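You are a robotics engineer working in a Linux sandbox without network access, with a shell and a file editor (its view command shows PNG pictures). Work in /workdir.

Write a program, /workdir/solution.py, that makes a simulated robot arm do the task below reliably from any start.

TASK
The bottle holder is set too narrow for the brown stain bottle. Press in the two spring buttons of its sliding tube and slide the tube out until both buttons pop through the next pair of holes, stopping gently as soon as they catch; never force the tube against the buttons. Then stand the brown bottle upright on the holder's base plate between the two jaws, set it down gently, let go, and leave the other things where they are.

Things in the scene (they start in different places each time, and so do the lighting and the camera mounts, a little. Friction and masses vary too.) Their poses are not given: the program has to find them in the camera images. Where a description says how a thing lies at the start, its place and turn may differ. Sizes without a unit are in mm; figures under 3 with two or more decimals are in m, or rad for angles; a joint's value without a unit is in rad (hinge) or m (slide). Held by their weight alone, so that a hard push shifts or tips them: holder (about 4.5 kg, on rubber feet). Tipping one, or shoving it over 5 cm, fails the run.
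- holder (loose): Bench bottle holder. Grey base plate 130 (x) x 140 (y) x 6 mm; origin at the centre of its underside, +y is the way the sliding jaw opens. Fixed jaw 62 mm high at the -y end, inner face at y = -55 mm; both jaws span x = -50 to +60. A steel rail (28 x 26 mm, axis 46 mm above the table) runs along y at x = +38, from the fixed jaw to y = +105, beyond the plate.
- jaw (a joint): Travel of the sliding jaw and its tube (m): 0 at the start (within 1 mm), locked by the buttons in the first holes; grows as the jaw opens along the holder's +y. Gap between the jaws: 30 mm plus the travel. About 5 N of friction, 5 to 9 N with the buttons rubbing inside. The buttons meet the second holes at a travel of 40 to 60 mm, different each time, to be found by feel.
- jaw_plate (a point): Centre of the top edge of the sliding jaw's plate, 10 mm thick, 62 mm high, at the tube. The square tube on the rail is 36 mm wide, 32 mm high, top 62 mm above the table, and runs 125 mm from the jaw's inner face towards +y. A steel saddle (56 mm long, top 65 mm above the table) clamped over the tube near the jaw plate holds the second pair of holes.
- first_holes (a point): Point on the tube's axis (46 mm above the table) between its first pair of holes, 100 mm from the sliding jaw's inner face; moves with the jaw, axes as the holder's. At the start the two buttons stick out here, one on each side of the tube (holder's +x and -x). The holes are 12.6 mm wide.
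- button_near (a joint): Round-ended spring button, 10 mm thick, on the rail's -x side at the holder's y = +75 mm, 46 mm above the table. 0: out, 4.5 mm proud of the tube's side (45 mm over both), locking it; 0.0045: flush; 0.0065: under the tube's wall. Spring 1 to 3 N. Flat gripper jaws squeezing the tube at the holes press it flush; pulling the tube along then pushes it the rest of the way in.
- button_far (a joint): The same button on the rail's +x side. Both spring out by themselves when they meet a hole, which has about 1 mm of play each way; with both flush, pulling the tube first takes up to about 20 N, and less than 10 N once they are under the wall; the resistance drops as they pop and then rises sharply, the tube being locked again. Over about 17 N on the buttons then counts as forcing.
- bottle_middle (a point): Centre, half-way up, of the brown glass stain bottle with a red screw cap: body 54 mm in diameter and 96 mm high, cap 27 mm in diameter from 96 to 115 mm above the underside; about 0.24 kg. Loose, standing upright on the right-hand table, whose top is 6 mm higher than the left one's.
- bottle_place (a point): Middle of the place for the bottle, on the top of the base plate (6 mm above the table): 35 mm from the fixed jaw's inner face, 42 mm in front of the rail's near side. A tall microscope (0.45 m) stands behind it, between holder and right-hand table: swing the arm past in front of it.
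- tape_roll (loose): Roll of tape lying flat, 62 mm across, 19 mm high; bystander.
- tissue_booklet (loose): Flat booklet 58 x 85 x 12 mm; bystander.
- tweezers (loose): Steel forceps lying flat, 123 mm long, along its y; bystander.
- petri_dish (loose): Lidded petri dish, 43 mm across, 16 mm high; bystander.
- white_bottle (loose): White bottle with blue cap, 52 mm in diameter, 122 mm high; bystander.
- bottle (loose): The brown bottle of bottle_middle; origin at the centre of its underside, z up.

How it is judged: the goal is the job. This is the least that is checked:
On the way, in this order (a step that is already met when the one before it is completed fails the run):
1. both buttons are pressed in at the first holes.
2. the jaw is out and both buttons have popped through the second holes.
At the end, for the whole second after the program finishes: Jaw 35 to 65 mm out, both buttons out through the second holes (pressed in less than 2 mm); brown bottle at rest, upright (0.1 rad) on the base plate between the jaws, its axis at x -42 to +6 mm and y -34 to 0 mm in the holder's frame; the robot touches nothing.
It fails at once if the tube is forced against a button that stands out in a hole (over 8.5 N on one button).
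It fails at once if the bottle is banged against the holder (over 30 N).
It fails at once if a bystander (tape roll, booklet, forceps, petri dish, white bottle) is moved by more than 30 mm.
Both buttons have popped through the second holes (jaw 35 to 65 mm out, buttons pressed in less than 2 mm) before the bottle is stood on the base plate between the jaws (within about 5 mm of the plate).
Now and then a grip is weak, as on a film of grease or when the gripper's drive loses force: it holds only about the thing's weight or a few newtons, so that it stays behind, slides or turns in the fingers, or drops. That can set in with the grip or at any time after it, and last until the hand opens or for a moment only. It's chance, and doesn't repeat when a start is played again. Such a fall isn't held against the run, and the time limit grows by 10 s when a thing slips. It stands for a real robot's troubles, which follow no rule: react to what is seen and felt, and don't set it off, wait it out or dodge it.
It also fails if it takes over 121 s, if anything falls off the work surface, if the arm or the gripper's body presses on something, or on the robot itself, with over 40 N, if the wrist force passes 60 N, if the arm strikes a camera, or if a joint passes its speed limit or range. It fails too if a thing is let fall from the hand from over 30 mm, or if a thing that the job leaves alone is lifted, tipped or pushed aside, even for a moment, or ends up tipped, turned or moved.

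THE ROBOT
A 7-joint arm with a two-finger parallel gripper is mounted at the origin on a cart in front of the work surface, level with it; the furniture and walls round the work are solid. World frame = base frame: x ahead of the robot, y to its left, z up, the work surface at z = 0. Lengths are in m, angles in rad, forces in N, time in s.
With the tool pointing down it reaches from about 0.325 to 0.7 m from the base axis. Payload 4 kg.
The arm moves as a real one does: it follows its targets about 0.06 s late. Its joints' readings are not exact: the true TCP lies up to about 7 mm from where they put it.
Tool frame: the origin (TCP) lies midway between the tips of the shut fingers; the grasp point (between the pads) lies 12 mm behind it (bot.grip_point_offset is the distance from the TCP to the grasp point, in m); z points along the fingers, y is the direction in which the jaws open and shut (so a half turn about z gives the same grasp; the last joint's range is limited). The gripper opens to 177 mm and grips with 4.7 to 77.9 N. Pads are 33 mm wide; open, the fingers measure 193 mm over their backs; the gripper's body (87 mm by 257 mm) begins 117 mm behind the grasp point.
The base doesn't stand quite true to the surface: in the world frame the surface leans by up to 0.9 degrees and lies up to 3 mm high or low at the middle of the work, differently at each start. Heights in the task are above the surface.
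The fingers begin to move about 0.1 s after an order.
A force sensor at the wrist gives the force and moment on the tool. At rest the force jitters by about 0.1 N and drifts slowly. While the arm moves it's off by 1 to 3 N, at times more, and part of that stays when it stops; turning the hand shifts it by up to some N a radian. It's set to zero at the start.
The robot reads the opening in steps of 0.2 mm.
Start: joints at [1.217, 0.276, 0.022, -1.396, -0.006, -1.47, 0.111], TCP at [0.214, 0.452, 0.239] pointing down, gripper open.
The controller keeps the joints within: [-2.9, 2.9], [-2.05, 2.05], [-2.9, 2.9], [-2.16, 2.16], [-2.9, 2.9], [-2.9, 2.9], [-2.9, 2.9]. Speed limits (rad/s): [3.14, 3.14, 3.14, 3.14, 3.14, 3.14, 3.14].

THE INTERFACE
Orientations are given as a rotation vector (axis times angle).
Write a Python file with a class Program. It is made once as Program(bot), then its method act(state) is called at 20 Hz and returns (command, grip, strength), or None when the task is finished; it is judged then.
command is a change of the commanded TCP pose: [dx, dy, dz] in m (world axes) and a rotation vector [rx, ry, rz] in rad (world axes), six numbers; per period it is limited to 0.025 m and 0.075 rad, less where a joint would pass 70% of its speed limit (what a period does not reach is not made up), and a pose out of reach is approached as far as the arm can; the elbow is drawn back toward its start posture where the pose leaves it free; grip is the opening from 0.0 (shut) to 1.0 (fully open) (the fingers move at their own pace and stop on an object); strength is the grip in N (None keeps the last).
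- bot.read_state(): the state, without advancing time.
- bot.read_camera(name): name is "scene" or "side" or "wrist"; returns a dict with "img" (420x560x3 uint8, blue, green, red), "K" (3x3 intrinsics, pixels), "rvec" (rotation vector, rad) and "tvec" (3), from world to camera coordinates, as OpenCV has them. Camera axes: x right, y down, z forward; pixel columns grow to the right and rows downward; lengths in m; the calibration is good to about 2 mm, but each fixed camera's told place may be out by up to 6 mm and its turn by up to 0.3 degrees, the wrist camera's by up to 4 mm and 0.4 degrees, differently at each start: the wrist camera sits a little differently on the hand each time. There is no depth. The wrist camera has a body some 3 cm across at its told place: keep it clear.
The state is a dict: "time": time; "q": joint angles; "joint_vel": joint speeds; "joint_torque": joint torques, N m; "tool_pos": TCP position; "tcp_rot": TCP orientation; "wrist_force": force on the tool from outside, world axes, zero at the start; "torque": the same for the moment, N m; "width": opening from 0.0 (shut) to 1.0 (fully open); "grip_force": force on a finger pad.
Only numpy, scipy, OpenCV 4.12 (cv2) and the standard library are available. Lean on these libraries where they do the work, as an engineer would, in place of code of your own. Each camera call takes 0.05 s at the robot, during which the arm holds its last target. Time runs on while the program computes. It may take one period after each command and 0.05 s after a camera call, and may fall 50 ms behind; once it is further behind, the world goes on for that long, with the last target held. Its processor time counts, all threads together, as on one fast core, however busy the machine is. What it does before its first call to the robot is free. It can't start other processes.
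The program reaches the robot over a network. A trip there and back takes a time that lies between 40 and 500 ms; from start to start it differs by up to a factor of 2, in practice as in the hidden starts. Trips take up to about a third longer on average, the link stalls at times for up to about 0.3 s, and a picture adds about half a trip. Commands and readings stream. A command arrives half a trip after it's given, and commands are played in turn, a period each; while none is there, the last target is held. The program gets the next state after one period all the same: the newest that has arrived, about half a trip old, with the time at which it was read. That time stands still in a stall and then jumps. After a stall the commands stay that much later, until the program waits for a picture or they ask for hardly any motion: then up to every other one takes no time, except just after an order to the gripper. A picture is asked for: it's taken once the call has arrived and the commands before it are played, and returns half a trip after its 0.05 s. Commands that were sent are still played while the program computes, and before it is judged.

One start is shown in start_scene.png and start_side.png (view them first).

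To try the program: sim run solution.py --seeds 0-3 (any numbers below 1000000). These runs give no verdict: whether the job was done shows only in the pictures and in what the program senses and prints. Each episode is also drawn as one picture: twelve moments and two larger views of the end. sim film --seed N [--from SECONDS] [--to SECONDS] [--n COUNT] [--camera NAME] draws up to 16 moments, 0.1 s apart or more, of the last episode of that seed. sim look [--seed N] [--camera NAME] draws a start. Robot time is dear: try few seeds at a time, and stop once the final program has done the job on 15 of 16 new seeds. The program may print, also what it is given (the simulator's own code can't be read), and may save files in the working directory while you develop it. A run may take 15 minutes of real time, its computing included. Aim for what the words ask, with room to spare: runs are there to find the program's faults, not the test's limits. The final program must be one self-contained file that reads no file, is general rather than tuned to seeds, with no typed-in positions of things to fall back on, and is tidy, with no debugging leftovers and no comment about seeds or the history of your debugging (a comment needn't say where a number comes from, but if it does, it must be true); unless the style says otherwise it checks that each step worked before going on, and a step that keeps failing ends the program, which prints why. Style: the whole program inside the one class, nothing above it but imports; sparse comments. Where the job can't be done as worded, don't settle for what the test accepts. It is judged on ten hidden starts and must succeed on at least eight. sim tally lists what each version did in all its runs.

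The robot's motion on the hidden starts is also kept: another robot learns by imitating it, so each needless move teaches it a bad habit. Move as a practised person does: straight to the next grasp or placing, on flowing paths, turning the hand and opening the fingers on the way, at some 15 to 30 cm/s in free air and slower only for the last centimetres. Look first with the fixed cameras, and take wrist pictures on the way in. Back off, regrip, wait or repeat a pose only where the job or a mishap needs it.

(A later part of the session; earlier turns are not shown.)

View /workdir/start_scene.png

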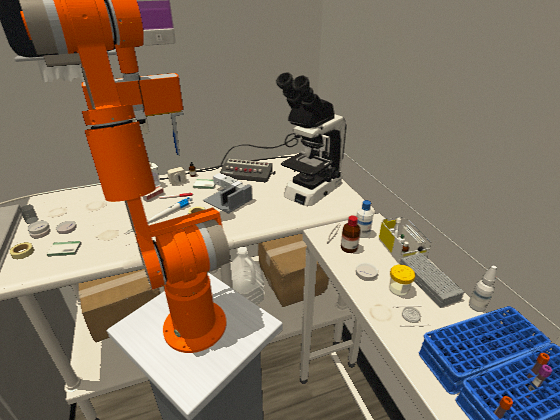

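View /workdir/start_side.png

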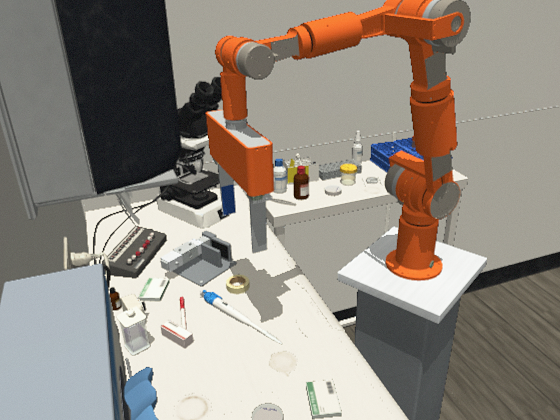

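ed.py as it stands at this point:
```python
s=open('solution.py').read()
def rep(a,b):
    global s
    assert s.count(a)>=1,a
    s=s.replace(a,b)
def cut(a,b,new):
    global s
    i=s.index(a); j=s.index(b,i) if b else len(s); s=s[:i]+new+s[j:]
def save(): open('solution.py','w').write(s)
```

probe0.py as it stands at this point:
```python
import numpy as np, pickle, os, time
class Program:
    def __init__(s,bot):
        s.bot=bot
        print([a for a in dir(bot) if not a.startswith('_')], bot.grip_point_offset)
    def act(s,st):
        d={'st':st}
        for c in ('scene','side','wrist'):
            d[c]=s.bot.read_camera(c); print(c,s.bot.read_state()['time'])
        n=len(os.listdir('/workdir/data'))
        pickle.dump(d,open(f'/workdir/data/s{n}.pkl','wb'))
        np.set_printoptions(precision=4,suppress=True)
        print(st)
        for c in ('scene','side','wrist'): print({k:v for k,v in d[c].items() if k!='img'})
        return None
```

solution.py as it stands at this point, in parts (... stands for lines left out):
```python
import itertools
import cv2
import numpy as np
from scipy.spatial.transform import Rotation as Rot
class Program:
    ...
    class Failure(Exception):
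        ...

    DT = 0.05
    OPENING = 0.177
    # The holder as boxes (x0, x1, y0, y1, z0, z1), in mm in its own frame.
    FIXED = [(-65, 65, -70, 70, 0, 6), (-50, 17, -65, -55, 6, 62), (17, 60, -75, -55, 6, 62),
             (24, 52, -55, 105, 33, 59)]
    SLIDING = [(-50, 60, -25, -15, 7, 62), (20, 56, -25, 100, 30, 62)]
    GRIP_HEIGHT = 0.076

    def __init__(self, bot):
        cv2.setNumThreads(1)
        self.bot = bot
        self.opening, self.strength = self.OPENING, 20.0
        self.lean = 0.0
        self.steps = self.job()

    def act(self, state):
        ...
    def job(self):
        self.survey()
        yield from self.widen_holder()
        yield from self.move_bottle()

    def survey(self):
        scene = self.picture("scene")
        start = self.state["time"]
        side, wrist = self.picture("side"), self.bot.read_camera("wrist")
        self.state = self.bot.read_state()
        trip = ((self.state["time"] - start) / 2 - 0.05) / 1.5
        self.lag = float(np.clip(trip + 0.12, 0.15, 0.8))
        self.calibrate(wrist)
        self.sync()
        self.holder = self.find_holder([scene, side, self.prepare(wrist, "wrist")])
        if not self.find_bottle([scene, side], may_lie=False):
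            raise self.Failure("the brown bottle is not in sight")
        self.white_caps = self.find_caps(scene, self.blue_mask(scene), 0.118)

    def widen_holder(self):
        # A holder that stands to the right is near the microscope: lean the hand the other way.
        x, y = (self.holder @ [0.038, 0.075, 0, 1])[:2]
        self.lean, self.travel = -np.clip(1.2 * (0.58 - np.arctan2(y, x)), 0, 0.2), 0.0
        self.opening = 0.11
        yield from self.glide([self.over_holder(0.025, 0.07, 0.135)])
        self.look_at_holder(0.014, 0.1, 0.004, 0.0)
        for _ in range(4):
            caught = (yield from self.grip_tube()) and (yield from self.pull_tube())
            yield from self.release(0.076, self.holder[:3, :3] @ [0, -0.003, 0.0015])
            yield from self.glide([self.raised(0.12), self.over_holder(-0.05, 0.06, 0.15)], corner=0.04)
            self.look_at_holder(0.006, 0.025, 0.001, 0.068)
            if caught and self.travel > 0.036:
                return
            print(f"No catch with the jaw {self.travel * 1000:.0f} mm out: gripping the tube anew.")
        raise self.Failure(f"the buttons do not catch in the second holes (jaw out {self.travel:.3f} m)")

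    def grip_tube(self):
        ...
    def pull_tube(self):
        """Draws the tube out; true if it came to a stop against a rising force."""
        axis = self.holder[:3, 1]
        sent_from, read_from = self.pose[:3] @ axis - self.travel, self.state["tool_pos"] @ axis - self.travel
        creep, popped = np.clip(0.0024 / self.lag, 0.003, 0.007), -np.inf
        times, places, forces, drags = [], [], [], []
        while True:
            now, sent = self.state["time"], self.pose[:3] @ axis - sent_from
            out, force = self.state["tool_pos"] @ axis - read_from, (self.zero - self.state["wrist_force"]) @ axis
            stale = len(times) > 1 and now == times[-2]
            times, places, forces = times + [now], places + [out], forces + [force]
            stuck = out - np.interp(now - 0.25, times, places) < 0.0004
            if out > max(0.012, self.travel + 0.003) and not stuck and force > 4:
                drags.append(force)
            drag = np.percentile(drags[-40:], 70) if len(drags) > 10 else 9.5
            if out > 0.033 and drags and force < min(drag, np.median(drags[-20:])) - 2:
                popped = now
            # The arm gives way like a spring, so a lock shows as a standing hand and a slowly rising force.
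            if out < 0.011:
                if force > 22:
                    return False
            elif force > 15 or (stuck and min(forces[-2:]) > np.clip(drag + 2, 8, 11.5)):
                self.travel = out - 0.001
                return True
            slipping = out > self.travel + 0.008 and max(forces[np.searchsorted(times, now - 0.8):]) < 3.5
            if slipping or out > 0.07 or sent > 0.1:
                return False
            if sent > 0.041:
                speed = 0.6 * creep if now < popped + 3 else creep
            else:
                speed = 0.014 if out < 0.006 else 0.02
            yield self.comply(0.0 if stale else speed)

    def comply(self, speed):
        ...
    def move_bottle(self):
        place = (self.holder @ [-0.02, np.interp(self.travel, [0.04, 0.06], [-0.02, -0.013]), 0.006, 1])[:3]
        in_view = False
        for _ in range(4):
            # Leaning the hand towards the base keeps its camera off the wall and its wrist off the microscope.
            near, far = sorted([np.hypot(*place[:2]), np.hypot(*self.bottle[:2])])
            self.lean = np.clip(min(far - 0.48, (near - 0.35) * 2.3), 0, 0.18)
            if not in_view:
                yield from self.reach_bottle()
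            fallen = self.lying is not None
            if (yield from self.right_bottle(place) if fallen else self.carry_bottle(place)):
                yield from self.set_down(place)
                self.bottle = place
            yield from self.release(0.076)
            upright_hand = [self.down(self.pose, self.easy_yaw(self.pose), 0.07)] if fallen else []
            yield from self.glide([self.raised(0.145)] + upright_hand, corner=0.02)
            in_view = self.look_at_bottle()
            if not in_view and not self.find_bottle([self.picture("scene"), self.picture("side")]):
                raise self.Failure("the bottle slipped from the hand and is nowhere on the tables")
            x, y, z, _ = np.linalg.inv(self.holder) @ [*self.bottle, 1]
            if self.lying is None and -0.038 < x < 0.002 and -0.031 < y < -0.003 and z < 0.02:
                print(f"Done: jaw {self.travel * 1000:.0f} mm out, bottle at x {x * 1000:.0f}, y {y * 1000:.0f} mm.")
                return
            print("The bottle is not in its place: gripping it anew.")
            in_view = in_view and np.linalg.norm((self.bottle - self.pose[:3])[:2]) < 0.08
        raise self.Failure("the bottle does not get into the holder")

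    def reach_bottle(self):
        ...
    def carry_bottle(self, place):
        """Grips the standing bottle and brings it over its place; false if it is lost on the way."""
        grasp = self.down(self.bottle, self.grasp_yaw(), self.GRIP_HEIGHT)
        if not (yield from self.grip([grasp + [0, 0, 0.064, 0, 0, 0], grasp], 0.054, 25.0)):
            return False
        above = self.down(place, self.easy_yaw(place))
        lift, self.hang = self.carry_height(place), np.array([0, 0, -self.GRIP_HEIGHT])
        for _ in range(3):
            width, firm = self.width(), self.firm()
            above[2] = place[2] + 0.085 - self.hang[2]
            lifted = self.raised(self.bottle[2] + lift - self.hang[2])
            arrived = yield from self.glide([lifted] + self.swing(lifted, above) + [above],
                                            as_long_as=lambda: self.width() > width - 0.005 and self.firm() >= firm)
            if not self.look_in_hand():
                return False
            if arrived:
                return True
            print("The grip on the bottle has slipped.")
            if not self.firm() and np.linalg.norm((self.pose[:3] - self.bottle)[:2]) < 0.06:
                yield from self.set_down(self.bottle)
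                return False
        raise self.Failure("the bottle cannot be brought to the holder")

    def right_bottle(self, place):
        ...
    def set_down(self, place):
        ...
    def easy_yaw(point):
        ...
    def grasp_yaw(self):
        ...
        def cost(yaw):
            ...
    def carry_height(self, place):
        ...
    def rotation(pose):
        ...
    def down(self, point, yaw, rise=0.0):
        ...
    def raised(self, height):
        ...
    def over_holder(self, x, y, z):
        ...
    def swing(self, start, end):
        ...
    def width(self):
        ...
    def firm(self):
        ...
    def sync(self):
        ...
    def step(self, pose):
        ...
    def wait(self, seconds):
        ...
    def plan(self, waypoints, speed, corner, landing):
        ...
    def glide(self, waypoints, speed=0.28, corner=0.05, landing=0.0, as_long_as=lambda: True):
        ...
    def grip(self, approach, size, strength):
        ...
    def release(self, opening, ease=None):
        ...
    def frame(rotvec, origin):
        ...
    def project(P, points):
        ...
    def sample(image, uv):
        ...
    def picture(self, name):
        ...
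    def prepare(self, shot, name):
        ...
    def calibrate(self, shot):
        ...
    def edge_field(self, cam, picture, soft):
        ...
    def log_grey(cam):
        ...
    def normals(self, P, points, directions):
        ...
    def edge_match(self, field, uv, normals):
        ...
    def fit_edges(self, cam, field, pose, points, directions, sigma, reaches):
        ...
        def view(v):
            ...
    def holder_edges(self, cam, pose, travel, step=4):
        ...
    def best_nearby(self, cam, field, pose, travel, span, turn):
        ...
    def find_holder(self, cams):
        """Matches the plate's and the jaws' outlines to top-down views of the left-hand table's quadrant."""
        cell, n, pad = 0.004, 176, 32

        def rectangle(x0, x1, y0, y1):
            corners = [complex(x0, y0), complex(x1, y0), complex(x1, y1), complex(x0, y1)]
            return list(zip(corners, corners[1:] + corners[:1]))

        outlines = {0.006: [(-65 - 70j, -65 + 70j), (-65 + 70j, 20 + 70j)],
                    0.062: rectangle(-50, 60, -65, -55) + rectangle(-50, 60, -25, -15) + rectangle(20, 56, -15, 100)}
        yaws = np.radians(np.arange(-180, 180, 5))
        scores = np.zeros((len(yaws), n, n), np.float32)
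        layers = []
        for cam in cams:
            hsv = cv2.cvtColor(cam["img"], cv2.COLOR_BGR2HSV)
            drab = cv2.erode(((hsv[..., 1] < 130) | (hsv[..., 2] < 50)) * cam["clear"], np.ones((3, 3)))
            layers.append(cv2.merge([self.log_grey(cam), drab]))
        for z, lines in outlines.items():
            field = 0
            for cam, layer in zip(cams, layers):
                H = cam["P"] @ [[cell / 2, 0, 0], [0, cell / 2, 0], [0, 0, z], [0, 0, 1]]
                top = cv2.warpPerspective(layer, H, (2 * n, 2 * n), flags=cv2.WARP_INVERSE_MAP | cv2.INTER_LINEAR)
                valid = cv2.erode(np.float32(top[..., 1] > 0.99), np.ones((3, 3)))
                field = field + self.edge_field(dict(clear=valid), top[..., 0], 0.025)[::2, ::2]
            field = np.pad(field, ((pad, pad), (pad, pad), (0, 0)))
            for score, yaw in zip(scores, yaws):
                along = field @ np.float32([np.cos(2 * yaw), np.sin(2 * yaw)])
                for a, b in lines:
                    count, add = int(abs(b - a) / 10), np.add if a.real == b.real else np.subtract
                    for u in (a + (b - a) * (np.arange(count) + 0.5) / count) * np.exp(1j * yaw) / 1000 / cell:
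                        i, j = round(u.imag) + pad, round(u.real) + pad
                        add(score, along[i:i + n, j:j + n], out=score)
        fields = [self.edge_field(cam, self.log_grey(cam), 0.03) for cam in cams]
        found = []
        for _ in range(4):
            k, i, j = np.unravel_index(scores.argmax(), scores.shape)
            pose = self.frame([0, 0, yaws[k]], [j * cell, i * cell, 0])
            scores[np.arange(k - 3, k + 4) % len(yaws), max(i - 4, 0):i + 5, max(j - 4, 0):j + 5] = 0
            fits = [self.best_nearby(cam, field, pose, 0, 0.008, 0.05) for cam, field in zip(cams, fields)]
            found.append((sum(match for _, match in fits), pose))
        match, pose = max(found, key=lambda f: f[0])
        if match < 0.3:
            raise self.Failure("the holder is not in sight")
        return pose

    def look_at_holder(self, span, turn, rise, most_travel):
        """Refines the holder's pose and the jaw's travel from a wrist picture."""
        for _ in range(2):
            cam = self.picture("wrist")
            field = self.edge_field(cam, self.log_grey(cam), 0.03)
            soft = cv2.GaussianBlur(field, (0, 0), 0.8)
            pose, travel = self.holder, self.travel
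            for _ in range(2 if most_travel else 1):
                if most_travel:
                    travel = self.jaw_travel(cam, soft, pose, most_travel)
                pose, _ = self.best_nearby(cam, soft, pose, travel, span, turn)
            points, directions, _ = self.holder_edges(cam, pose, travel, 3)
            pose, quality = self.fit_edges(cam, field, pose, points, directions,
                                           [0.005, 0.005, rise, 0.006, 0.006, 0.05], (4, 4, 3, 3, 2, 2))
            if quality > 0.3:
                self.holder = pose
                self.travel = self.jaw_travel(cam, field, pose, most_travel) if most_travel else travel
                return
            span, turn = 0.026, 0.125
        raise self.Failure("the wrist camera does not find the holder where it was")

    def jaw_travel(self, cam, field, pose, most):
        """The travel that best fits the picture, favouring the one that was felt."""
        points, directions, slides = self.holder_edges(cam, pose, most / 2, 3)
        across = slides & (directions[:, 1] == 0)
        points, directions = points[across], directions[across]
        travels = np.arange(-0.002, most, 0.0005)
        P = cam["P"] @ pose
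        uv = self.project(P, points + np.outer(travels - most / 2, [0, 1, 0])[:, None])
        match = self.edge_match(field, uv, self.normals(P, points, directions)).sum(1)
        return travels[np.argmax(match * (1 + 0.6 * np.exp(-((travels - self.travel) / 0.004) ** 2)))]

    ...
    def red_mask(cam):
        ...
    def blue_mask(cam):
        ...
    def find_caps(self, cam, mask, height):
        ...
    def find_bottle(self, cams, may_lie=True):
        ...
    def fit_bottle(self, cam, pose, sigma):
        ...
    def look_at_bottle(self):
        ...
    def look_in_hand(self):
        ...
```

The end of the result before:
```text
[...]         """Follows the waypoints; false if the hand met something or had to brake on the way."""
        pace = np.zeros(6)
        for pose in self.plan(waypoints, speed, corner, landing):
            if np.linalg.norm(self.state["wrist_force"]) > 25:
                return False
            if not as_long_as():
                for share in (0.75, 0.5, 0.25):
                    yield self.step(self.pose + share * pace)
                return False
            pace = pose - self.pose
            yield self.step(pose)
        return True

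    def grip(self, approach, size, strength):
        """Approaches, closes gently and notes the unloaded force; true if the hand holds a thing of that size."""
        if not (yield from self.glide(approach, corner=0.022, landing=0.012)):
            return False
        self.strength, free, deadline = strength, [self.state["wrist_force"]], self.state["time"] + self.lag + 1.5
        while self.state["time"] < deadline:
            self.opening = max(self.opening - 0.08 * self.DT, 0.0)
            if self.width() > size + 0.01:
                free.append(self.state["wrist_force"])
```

```bash
cd /workdir; python3 - <<'E'
from ed import *
rep('''            slipping = out > self.travel + 0.008 and max(forces[np.searchsorted(times, now - 0.8):]) < 3.5
            if slipping or out''','''            lately = np.searchsorted(times, now - (0.8 if out > 0.033 else 0.25))
            slipping = out > self.travel + 0.008 and max(forces[lately:]) < 3.5
            if slipping or not self.firm() or out''')
rep('''        self.lean = 0.0
''','')
rep('''    GRIP_HEIGHT = 0.076
''','''    GRIP_HEIGHT = 0.076  # fingertips above the bottle's foot; they stay above the holder's jaws
''')
save()
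E
sim run solution.py --seeds 200-207
```

```text
seed 200: ran (25.61 s, 0.29 s of it while the program computed)
  peaks (forces smoothed over 0.04 s; joint_speed as a share of its limit): {'wrist_N': 17.09, 'joint_speed': 0.25}
  printed:
    Done: jaw 50 mm out, bottle at x -20, y -17 mm.
seed 201: ran (28.56 s, 0.23 s of it while the program computed)
  peaks (forces smoothed over 0.04 s; joint_speed as a share of its limit): {'wrist_N': 17.49, 'joint_speed': 0.29}
  printed:
    Done: jaw 52 mm out, bottle at x -21, y -17 mm.
seed 202: ran (31.53 s, 0.22 s of it while the program computed)
  peaks (forces smoothed over 0.04 s; joint_speed as a share of its limit): {'wrist_N': 17.27, 'joint_speed': 0.32}
  printed:
    Done: jaw 53 mm out, bottle at x -18, y -15 mm.
seed 203: ran (28.54 s, 0.19 s of it while the program computed)
  peaks (forces smoothed over 0.04 s; joint_speed as a share of its limit): {'wrist_N': 18.93, 'joint_speed': 0.24}
  printed:
    Done: jaw 44 mm out, bottle at x -18, y -17 mm.
seed 204: ran (27.24 s, 0.19 s of it while the program computed)
  peaks (forces smoothed over 0.04 s; joint_speed as a share of its limit): {'wrist_N': 17.71, 'joint_speed': 0.25}
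  printed:
    Done: jaw 56 mm out, bottle at x -19, y -14 mm.
seed 205: ran (29.84 s, 0.21 s of it while the program computed)
  peaks (forces smoothed over 0.04 s; joint_speed as a share of its limit): {'wrist_N': 18.21, 'joint_speed': 0.24}
  printed:
    Done: jaw 58 mm out, bottle at x -19, y -13 mm.
seed 206: ran (27.09 s, 0.28 s of it while the program computed)
  peaks (forces smoothed over 0.04 s; joint_speed as a share of its limit): {'wrist_N': 18.2, 'joint_speed': 0.25}
  printed:
    Done: jaw 48 mm out, bottle at x -19, y -17 mm.
seed 207: ran (27.6 s, 0.25 s of it while the program computed)
  peaks (forces smoothed over 0.04 s; joint_speed as a share of its limit): {'wrist_N': 14.5, 'joint_speed': 0.3}
  printed:
    Done: jaw 52 mm out, bottle at x -19, y -16 mm.
seed 200 drawn, picture: /workdir/pics/film_36_200.png
seed 201 drawn, picture: /workdir/pics/film_36_201.png
seed 202 drawn, picture: /workdir/pics/film_36_202.png
seed 203 drawn, picture: /workdir/pics/film_36_203.png
seed 204 drawn, picture: /workdir/pics/film_36_204.png
seed 205 drawn, picture: /workdir/pics/film_36_205.png
seed 206 drawn, picture: /workdir/pics/film_36_206.png
seed 207 drawn, picture: /workdir/pics/film_36_207.png
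8 run
```

```bash
cd /workdir; sim run solution.py --seeds 208-215 | grep -v drawn; python3 - <<'E'
import cv2,glob,numpy as np
o=[cv2.resize(cv2.imread(glob.glob(f'pics/film_*_{s}.png')[0])[675+60:675+330,150:450],None,fx=1.5,fy=1.5,interpolation=cv2.INTER_CUBIC) for s in range(200,216)]
cv2.imwrite('m.png',np.vstack([np.hstack(o[i:i+4]) for i in range(0,16,4)]))
E
```

View /workdir/m.png

```text
seed 208: ran (26.7 s, 0.23 s of it while the program computed)
  peaks (forces smoothed over 0.04 s; joint_speed as a share of its limit): {'wrist_N': 15.88, 'joint_speed': 0.3}
  printed:
    Done: jaw 48 mm out, bottle at x -20, y -18 mm.
seed 209: ran (28.19 s, 0.23 s of it while the program computed)
  peaks (forces smoothed over 0.04 s; joint_speed as a share of its limit): {'wrist_N': 15.74, 'joint_speed': 0.31}
  printed:
    Done: jaw 54 mm out, bottle at x -19, y -16 mm.
seed 210: ran (26.41 s, 0.27 s of it while the program computed)
  peaks (forces smoothed over 0.04 s; joint_speed as a share of its limit): {'wrist_N': 14.22, 'joint_speed': 0.28}
  printed:
    Done: jaw 50 mm out, bottle at x -20, y -18 mm.
seed 211: ran (7.35 s, 0.38 s of it while the program computed)
  peaks (forces smoothed over 0.04 s; joint_speed as a share of its limit): {'wrist_N': 0.75, 'joint_speed': 0.4}
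  printed:
    Giving up: the wrist camera does not find the holder where it was
seed 212: ran (29.92 s, 0.29 s of it while the program computed)
  peaks (forces smoothed over 0.04 s; joint_speed as a share of its limit): {'wrist_N': 15.69, 'joint_speed': 0.32}
  printed:
    Done: jaw 60 mm out, bottle at x -20, y -13 mm.
seed 213: ran (23.41 s, 0.22 s of it while the program computed)
  peaks (forces smoothed over 0.04 s; joint_speed as a share of its limit): {'wrist_N': 16.21, 'joint_speed': 0.25}
  printed:
    Done: jaw 46 mm out, bottle at x -19, y -18 mm.
seed 214: ran (28.82 s, 0.25 s of it while the program computed)
  peaks (forces smoothed over 0.04 s; joint_speed as a share of its limit): {'wrist_N': 16.78, 'joint_speed': 0.32}
  printed:
    Done: jaw 44 mm out, bottle at x -20, y -19 mm.
seed 215: ran (28.03 s, 0.26 s of it while the program computed)
  peaks (forces smoothed over 0.04 s; joint_speed as a share of its limit): {'wrist_N': 14.5, 'joint_speed': 0.31}
  printed:
    Done: jaw 60 mm out, bottle at x -18, y -14 mm.
8 run
```

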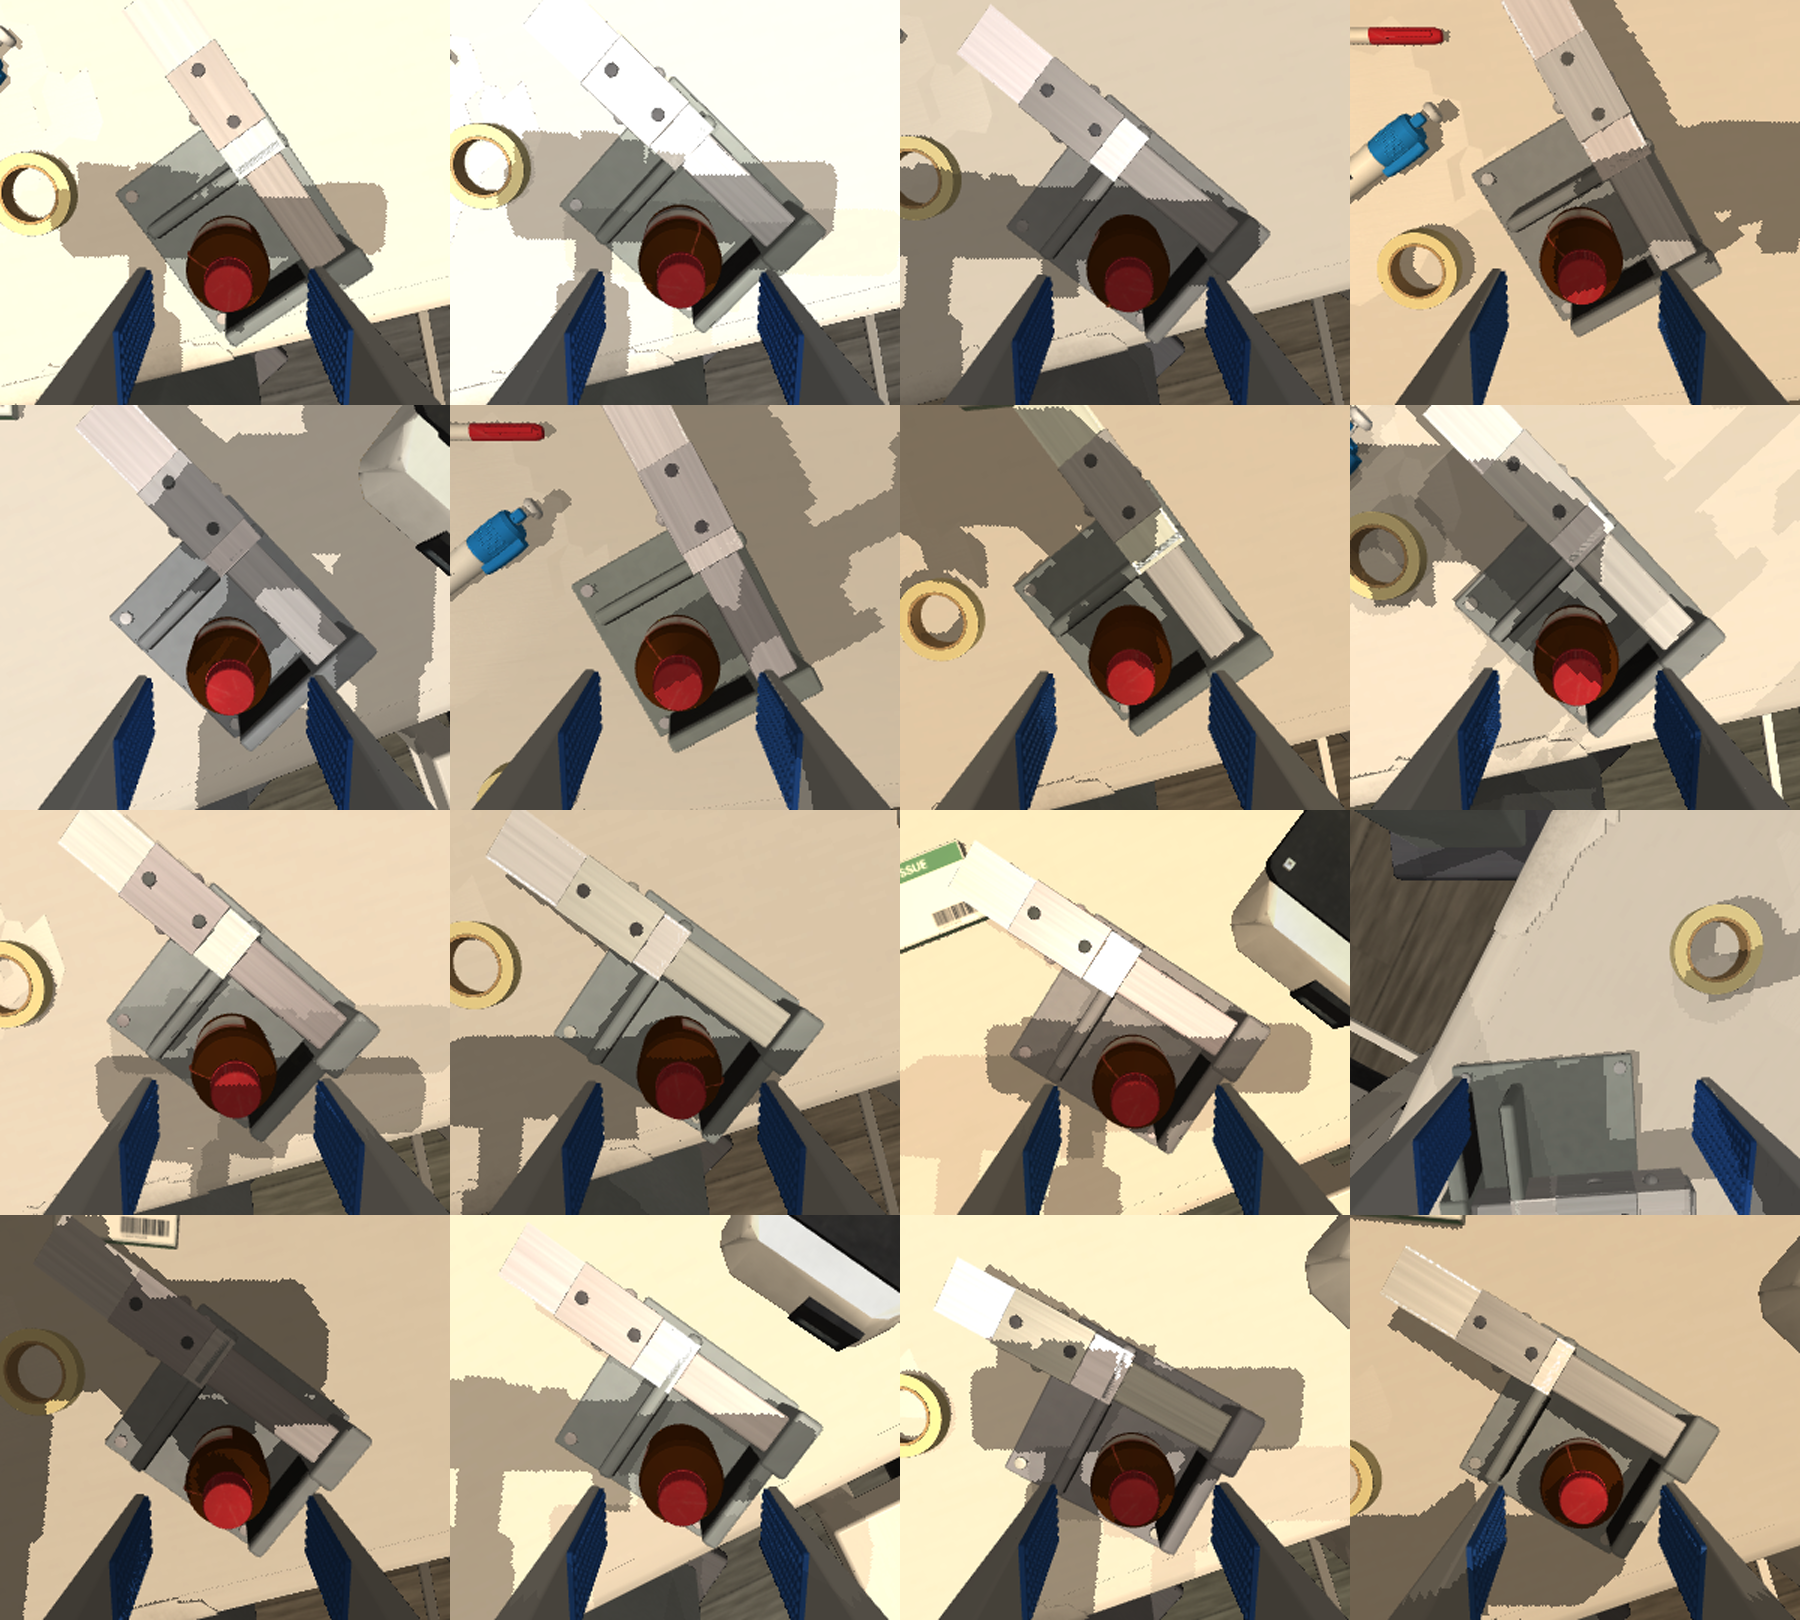

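```bash
cd /workdir; cat > probe0.py <<'E'
import pickle
class Program:
    def __init__(s,bot): s.bot=bot
    def act(s,st):
        d={c:s.bot.read_camera(c) for c in ('scene','side','wrist')}; d['st']=s.bot.read_state()
        n=int(abs(d['scene']['tvec'][0])*1e6); print(n)
        pickle.dump(d,open(f'/workdir/data/t{n}.pkl','wb'))
E
sim run probe0.py --seeds 211,13,18,22,27,14 | grep -v -E 'peaks|printed'
cat > t9.py <<'E'
import pickle,glob,time,numpy as np,cv2,solution
from scipy.spatial.transform import Rotation as Rot
np.set_printoptions(precision=2,suppress=True,linewidth=200)
class P(solution.Program):
    def best_nearby(s,cam,field,pose,*a):
        r=super().best_nearby(cam,field,pose,*a); s.rec.append((pose,r[1])); return r
ims=[]
for f in sorted(glob.glob('data/t*.pkl'))+sorted(glob.glob('data/s*.pkl'))+sorted(glob.glob('data/p*.pkl'))[:1]+glob.glob('logs/*'):
    d=pickle.load(open(f,'rb'))
    if 'pics' in d: d={**{n:c for n,c,_ in d['pics'][:3]},'st':d['pics'][2][2]}
    class B:
        read_state=lambda s:d['st']
        read_camera=lambda s,n:d[n]
    p=P(B()); p.rec=[]; t=time.process_time(); p.act(d['st']); print(f,p.holder[:2,3],round(time.process_time()-t,2))
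    for k in range(0,len(p.rec),3):
        h=p.rec[k][0]; m=np.array([r[1] for r in p.rec[k:k+3]]); print('    ',(h[:2,3]*1e3).round(),round(np.degrees(np.arctan2(h[1,0],h[0,0]))),m,round(m.sum(),2))
    if '/t' in f: ims.append(np.hstack([d['scene']['img'][100:300,130:330],d['side']['img'][160:360,120:320],d['wrist']['img'][140:340,340:540]]))
cv2.imwrite('m.png',cv2.resize(np.vstack([np.hstack(ims[i:i+2]) for i in (0,2,4)]),None,fx=1.5,fy=1.5))
E
python3 t9.py
```

View /workdir/m.png

```text
seed 211: ran (3.11 s)
    214258
seed 13: ran (2.72 s)
    217586
seed 18: ran (2.85 s)
    203671
seed 22: ran (2.73 s)
    206586
seed 27: ran (2.58 s)
    212412
seed 14: ran (2.55 s)
    210747
6 run
data/t203671.pkl [0.35 0.32] 0.43
     [348. 324.] -15 [0.2  0.39 0.37] 0.96
     [316. 288.] -35 [0.04 0.2  0.13] 0.37
     [292. 304.] -30 [0.03 0.2  0.15] 0.38
     [340. 288.] -20 [0.1  0.25 0.15] 0.49
data/t206586.pkl [0.38 0.23] 0.37
     [384. 232.] 0 [0.44 0.27 0.09] 0.8
     [516. 556.] -55 [0.1  0.06 0.05] 0.22
     [344. 232.] 0 [0.21 0.09 0.03] 0.32
     [600. 484.] -60 [0.01 0.18 0.07] 0.27
data/t210747.pkl [0.42 0.23] 0.4
     [420. 228.] 10 [0.52 0.42 0.17] 1.12
     [380. 224.] 10 [0.24 0.11 0.04] 0.4
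     [664. 176.] -90 [0.3  0.21 0.  ] 0.51
     [428. 188.] 10 [0.24 0.18 0.06] 0.48
data/t212412.pkl [0.4  0.24] 0.38
     [400. 244.] -10 [0.47 0.36 0.15] 0.97
     [680. 508.] -65 [0.13 0.12 0.09] 0.34
     [372. 244.] 0 [0.24 0.16 0.05] 0.45
     [504. 456.] 120 [0.1  0.13 0.09] 0.32
data/t214258.pkl [0.46 0.22] 0.36
     [456. 244.] 90 [0.17 0.16 0.08] 0.41
     [456. 216.] 90 [0.21 0.25 0.11] 0.58
     [456. 188.] 90 [0.29 0.12 0.04] 0.45
     [452. 264.] 90 [0.13 0.19 0.09] 0.4
data/t217586.pkl [0.36 0.27] 0.4
     [364. 272.] -5 [0.42 0.38 0.31] 1.11
     [328. 276.] -5 [0.17 0.17 0.08] 0.42
     [520. 552.] -50 [0.08 0.09 0.03] 0.19
     [364. 236.] -5 [0.15 0.17 0.14] 0.45
data/s0.pkl [0.49 0.34] 0.39
     [488. 344.] 10 [0.51 0.52 0.4 ] 1.43
     [456. 336.] 15 [0.24 0.22 0.14] 0.6
     [496. 304.] 10 [0.21 0.24 0.2 ] 0.64
     [480. 388.] 105 [0.27 0.25 0.14] 0.66
data/s1.pkl [0.46 0.31] 0.38
     [460. 312.] -10 [0.53 0.42 0.45] 1.4
     [424. 320.] -15 [0.2  0.24 0.2 ] 0.63
     [452. 272.] -15 [0.27 0.2  0.12] 0.6
     [456. 232.] 170 [0.23 0.1  0.08] 0.41
data/s2.pkl [0.35 0.31] 0.4
     [348. 308.] -15 [0.21 0.34 0.32] 0.87
     [320. 288.] -30 [0.1 0.2 0.1] 0.4
     [696. 484.] -70 [0.15 0.24 0.05] 0.44
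     [680. 524.] -65 [0.12 0.08 0.06] 0.26
data/s3.pkl [0.46 0.26] 0.42
     [456. 260.] 5 [0.54 0.42 0.32] 1.28
     [416. 256.] 0 [0.2  0.21 0.06] 0.47
     [456. 216.] 0 [0.22 0.15 0.09] 0.47
     [456. 300.] 95 [0.2  0.27 0.11] 0.58
data/p476_328.pkl [0.48 0.32] 0.44
     [476. 324.] -10 [0.54 0.47 0.49] 1.49
     [440. 332.] -15 [0.2  0.24 0.2 ] 0.64
     [468. 288.] -10 [0.18 0.23 0.17] 0.58
     [484. 352.] 80 [0.17 0.17 0.15] 0.49
logs/399_281.pkl [0.39 0.28] 0.36
     [392. 276.] 0 [0.49 0.39 0.21] 1.1
     [360. 276.] 0 [0.23 0.2  0.06] 0.49
     [396. 320.] 95 [0.17 0.27 0.12] 0.56
     [492. 460.] 115 [0.09 0.08 0.11] 0.28
```

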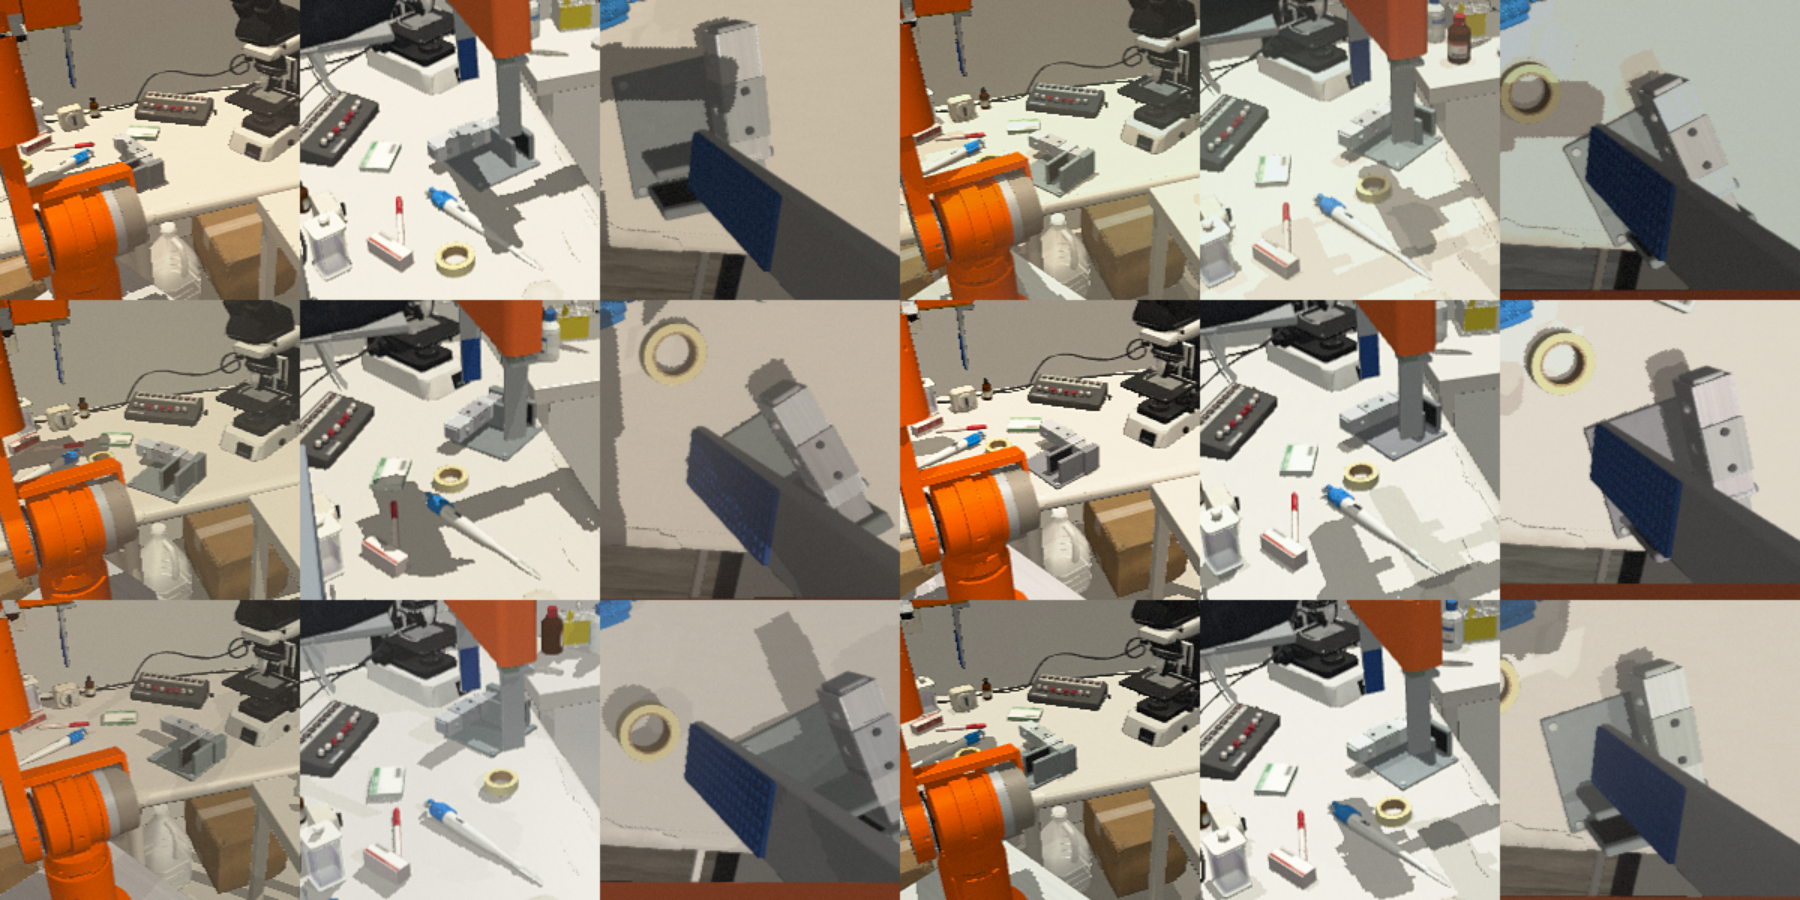

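```bash
cd /workdir; python3 - <<'E'
from ed import *
rep('''        found = []
        for _ in range(4):''','''        found = []
        for _ in range(40):''')
rep('''            found.append((sum(match for _, match in fits), pose))
''','''            found.append((sum(match for _, match in fits), pose))
            if found[-1][0] > 0.85:
                break
''')
rep('''        self.holder = self.find_holder([scene, side, self.prepare(wrist, "wrist")])
''','''        self.overviews = [scene, side]
        self.holder = self.find_holder(self.overviews + [self.prepare(wrist, "wrist")])
''')
rep('self.find_bottle([scene, side], may_lie=False)','self.find_bottle(self.overviews, may_lie=False)')
cut('    def widen_holder','        for _ in range(4):\n            caught','''    def reach_holder(self):
        self.opening, self.travel = 0.11, 0.0
        for _ in range(3):
            # A holder that stands to the right is near the microscope: lean the hand the other way.
            x, y = (self.holder @ [0.038, 0.075, 0, 1])[:2]
            self.lean = -np.clip(1.2 * (0.58 - np.arctan2(y, x)), 0, 0.2)
            yield from self.glide([self.over_holder(0.025, 0.07, 0.135)])
            cam = self.picture("wrist")
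            if self.fit_holder(cam, 0.004, 0.0, [(0.014, 0.1), (0.026, 0.125)]):
                return
            print("The holder is not as it seemed from afar: searching again.")
            self.holder = self.find_holder(self.overviews + [cam])
        raise self.Failure("the wrist camera does not find the holder")

    def widen_holder(self):
''')
rep('''        yield from self.widen_holder()''','''        yield from self.reach_holder()
        yield from self.widen_holder()''')
rep('''            self.look_at_holder(0.006, 0.025, 0.001, 0.068)
''','''            if not self.fit_holder(self.picture("wrist"), 0.001, 0.068, [(0.006, 0.025), (0.026, 0.125)]):
                raise self.Failure("the holder is no longer where it was")
''')
cut('    def look_at_holder','            pose, travel = self.holder','''    def fit_holder(self, cam, height_sigma, most_travel, searches):
        """Refines the holder's pose and the jaw's travel from a wrist picture; false if nothing fits."""
        field = self.edge_field(cam, self.log_grey(cam), 0.03)
        soft = cv2.GaussianBlur(field, (0, 0), 0.8)
        for span, turn in searches:
''')
rep('0.005, 0.005, rise, 0.006','0.005, 0.005, height_sigma, 0.006')
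cut('''                return
            span, turn = 0.026''','    def jaw_travel','''                return True
        return False

''')
rep('if quality > 0.3:\n                self.holder','if quality > 0.35:\n                self.holder')
save()
E
python3 t9.py | awk '/pkl/{print; n=0; next}{n++; if(n<3||$NF>0.62)print n,$0}'
```

```text
data/t203671.pkl [0.35 0.32] 0.35
1      [348. 324.] -15 [0.2  0.39 0.37] 0.96
data/t206586.pkl [0.38 0.23] 1.63
1      [384. 232.] 0 [0.44 0.27 0.09] 0.8
2      [516. 556.] -55 [0.1  0.06 0.05] 0.22
6      [384. 252.] 5 [0.23 0.32 0.18] 0.74
data/t210747.pkl [0.42 0.23] 0.3
1      [420. 228.] 10 [0.52 0.42 0.17] 1.12
data/t212412.pkl [0.4  0.24] 0.28
1      [400. 244.] -10 [0.47 0.36 0.15] 0.97
data/t214258.pkl [0.45 0.21] 0.41
1      [456. 244.] 90 [0.17 0.16 0.08] 0.41
2      [456. 216.] 90 [0.21 0.25 0.11] 0.58
5      [452. 208.] 0 [0.49 0.29 0.22] 1.0
data/t217586.pkl [0.36 0.27] 0.28
1      [364. 272.] -5 [0.42 0.38 0.31] 1.11
data/s0.pkl [0.49 0.34] 0.28
1      [488. 344.] 10 [0.51 0.52 0.4 ] 1.43
data/s1.pkl [0.46 0.31] 0.31
1      [460. 312.] -10 [0.53 0.42 0.45] 1.4
data/s2.pkl [0.35 0.31] 0.3
1      [348. 308.] -15 [0.21 0.34 0.32] 0.87
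data/s3.pkl [0.46 0.26] 0.33
1      [456. 260.] 5 [0.54 0.42 0.32] 1.28
data/p476_328.pkl [0.48 0.32] 0.31
1      [476. 324.] -10 [0.54 0.47 0.49] 1.49
logs/399_281.pkl [0.39 0.28] 0.29
1      [392. 276.] 0 [0.49 0.39 0.21] 1.1
```

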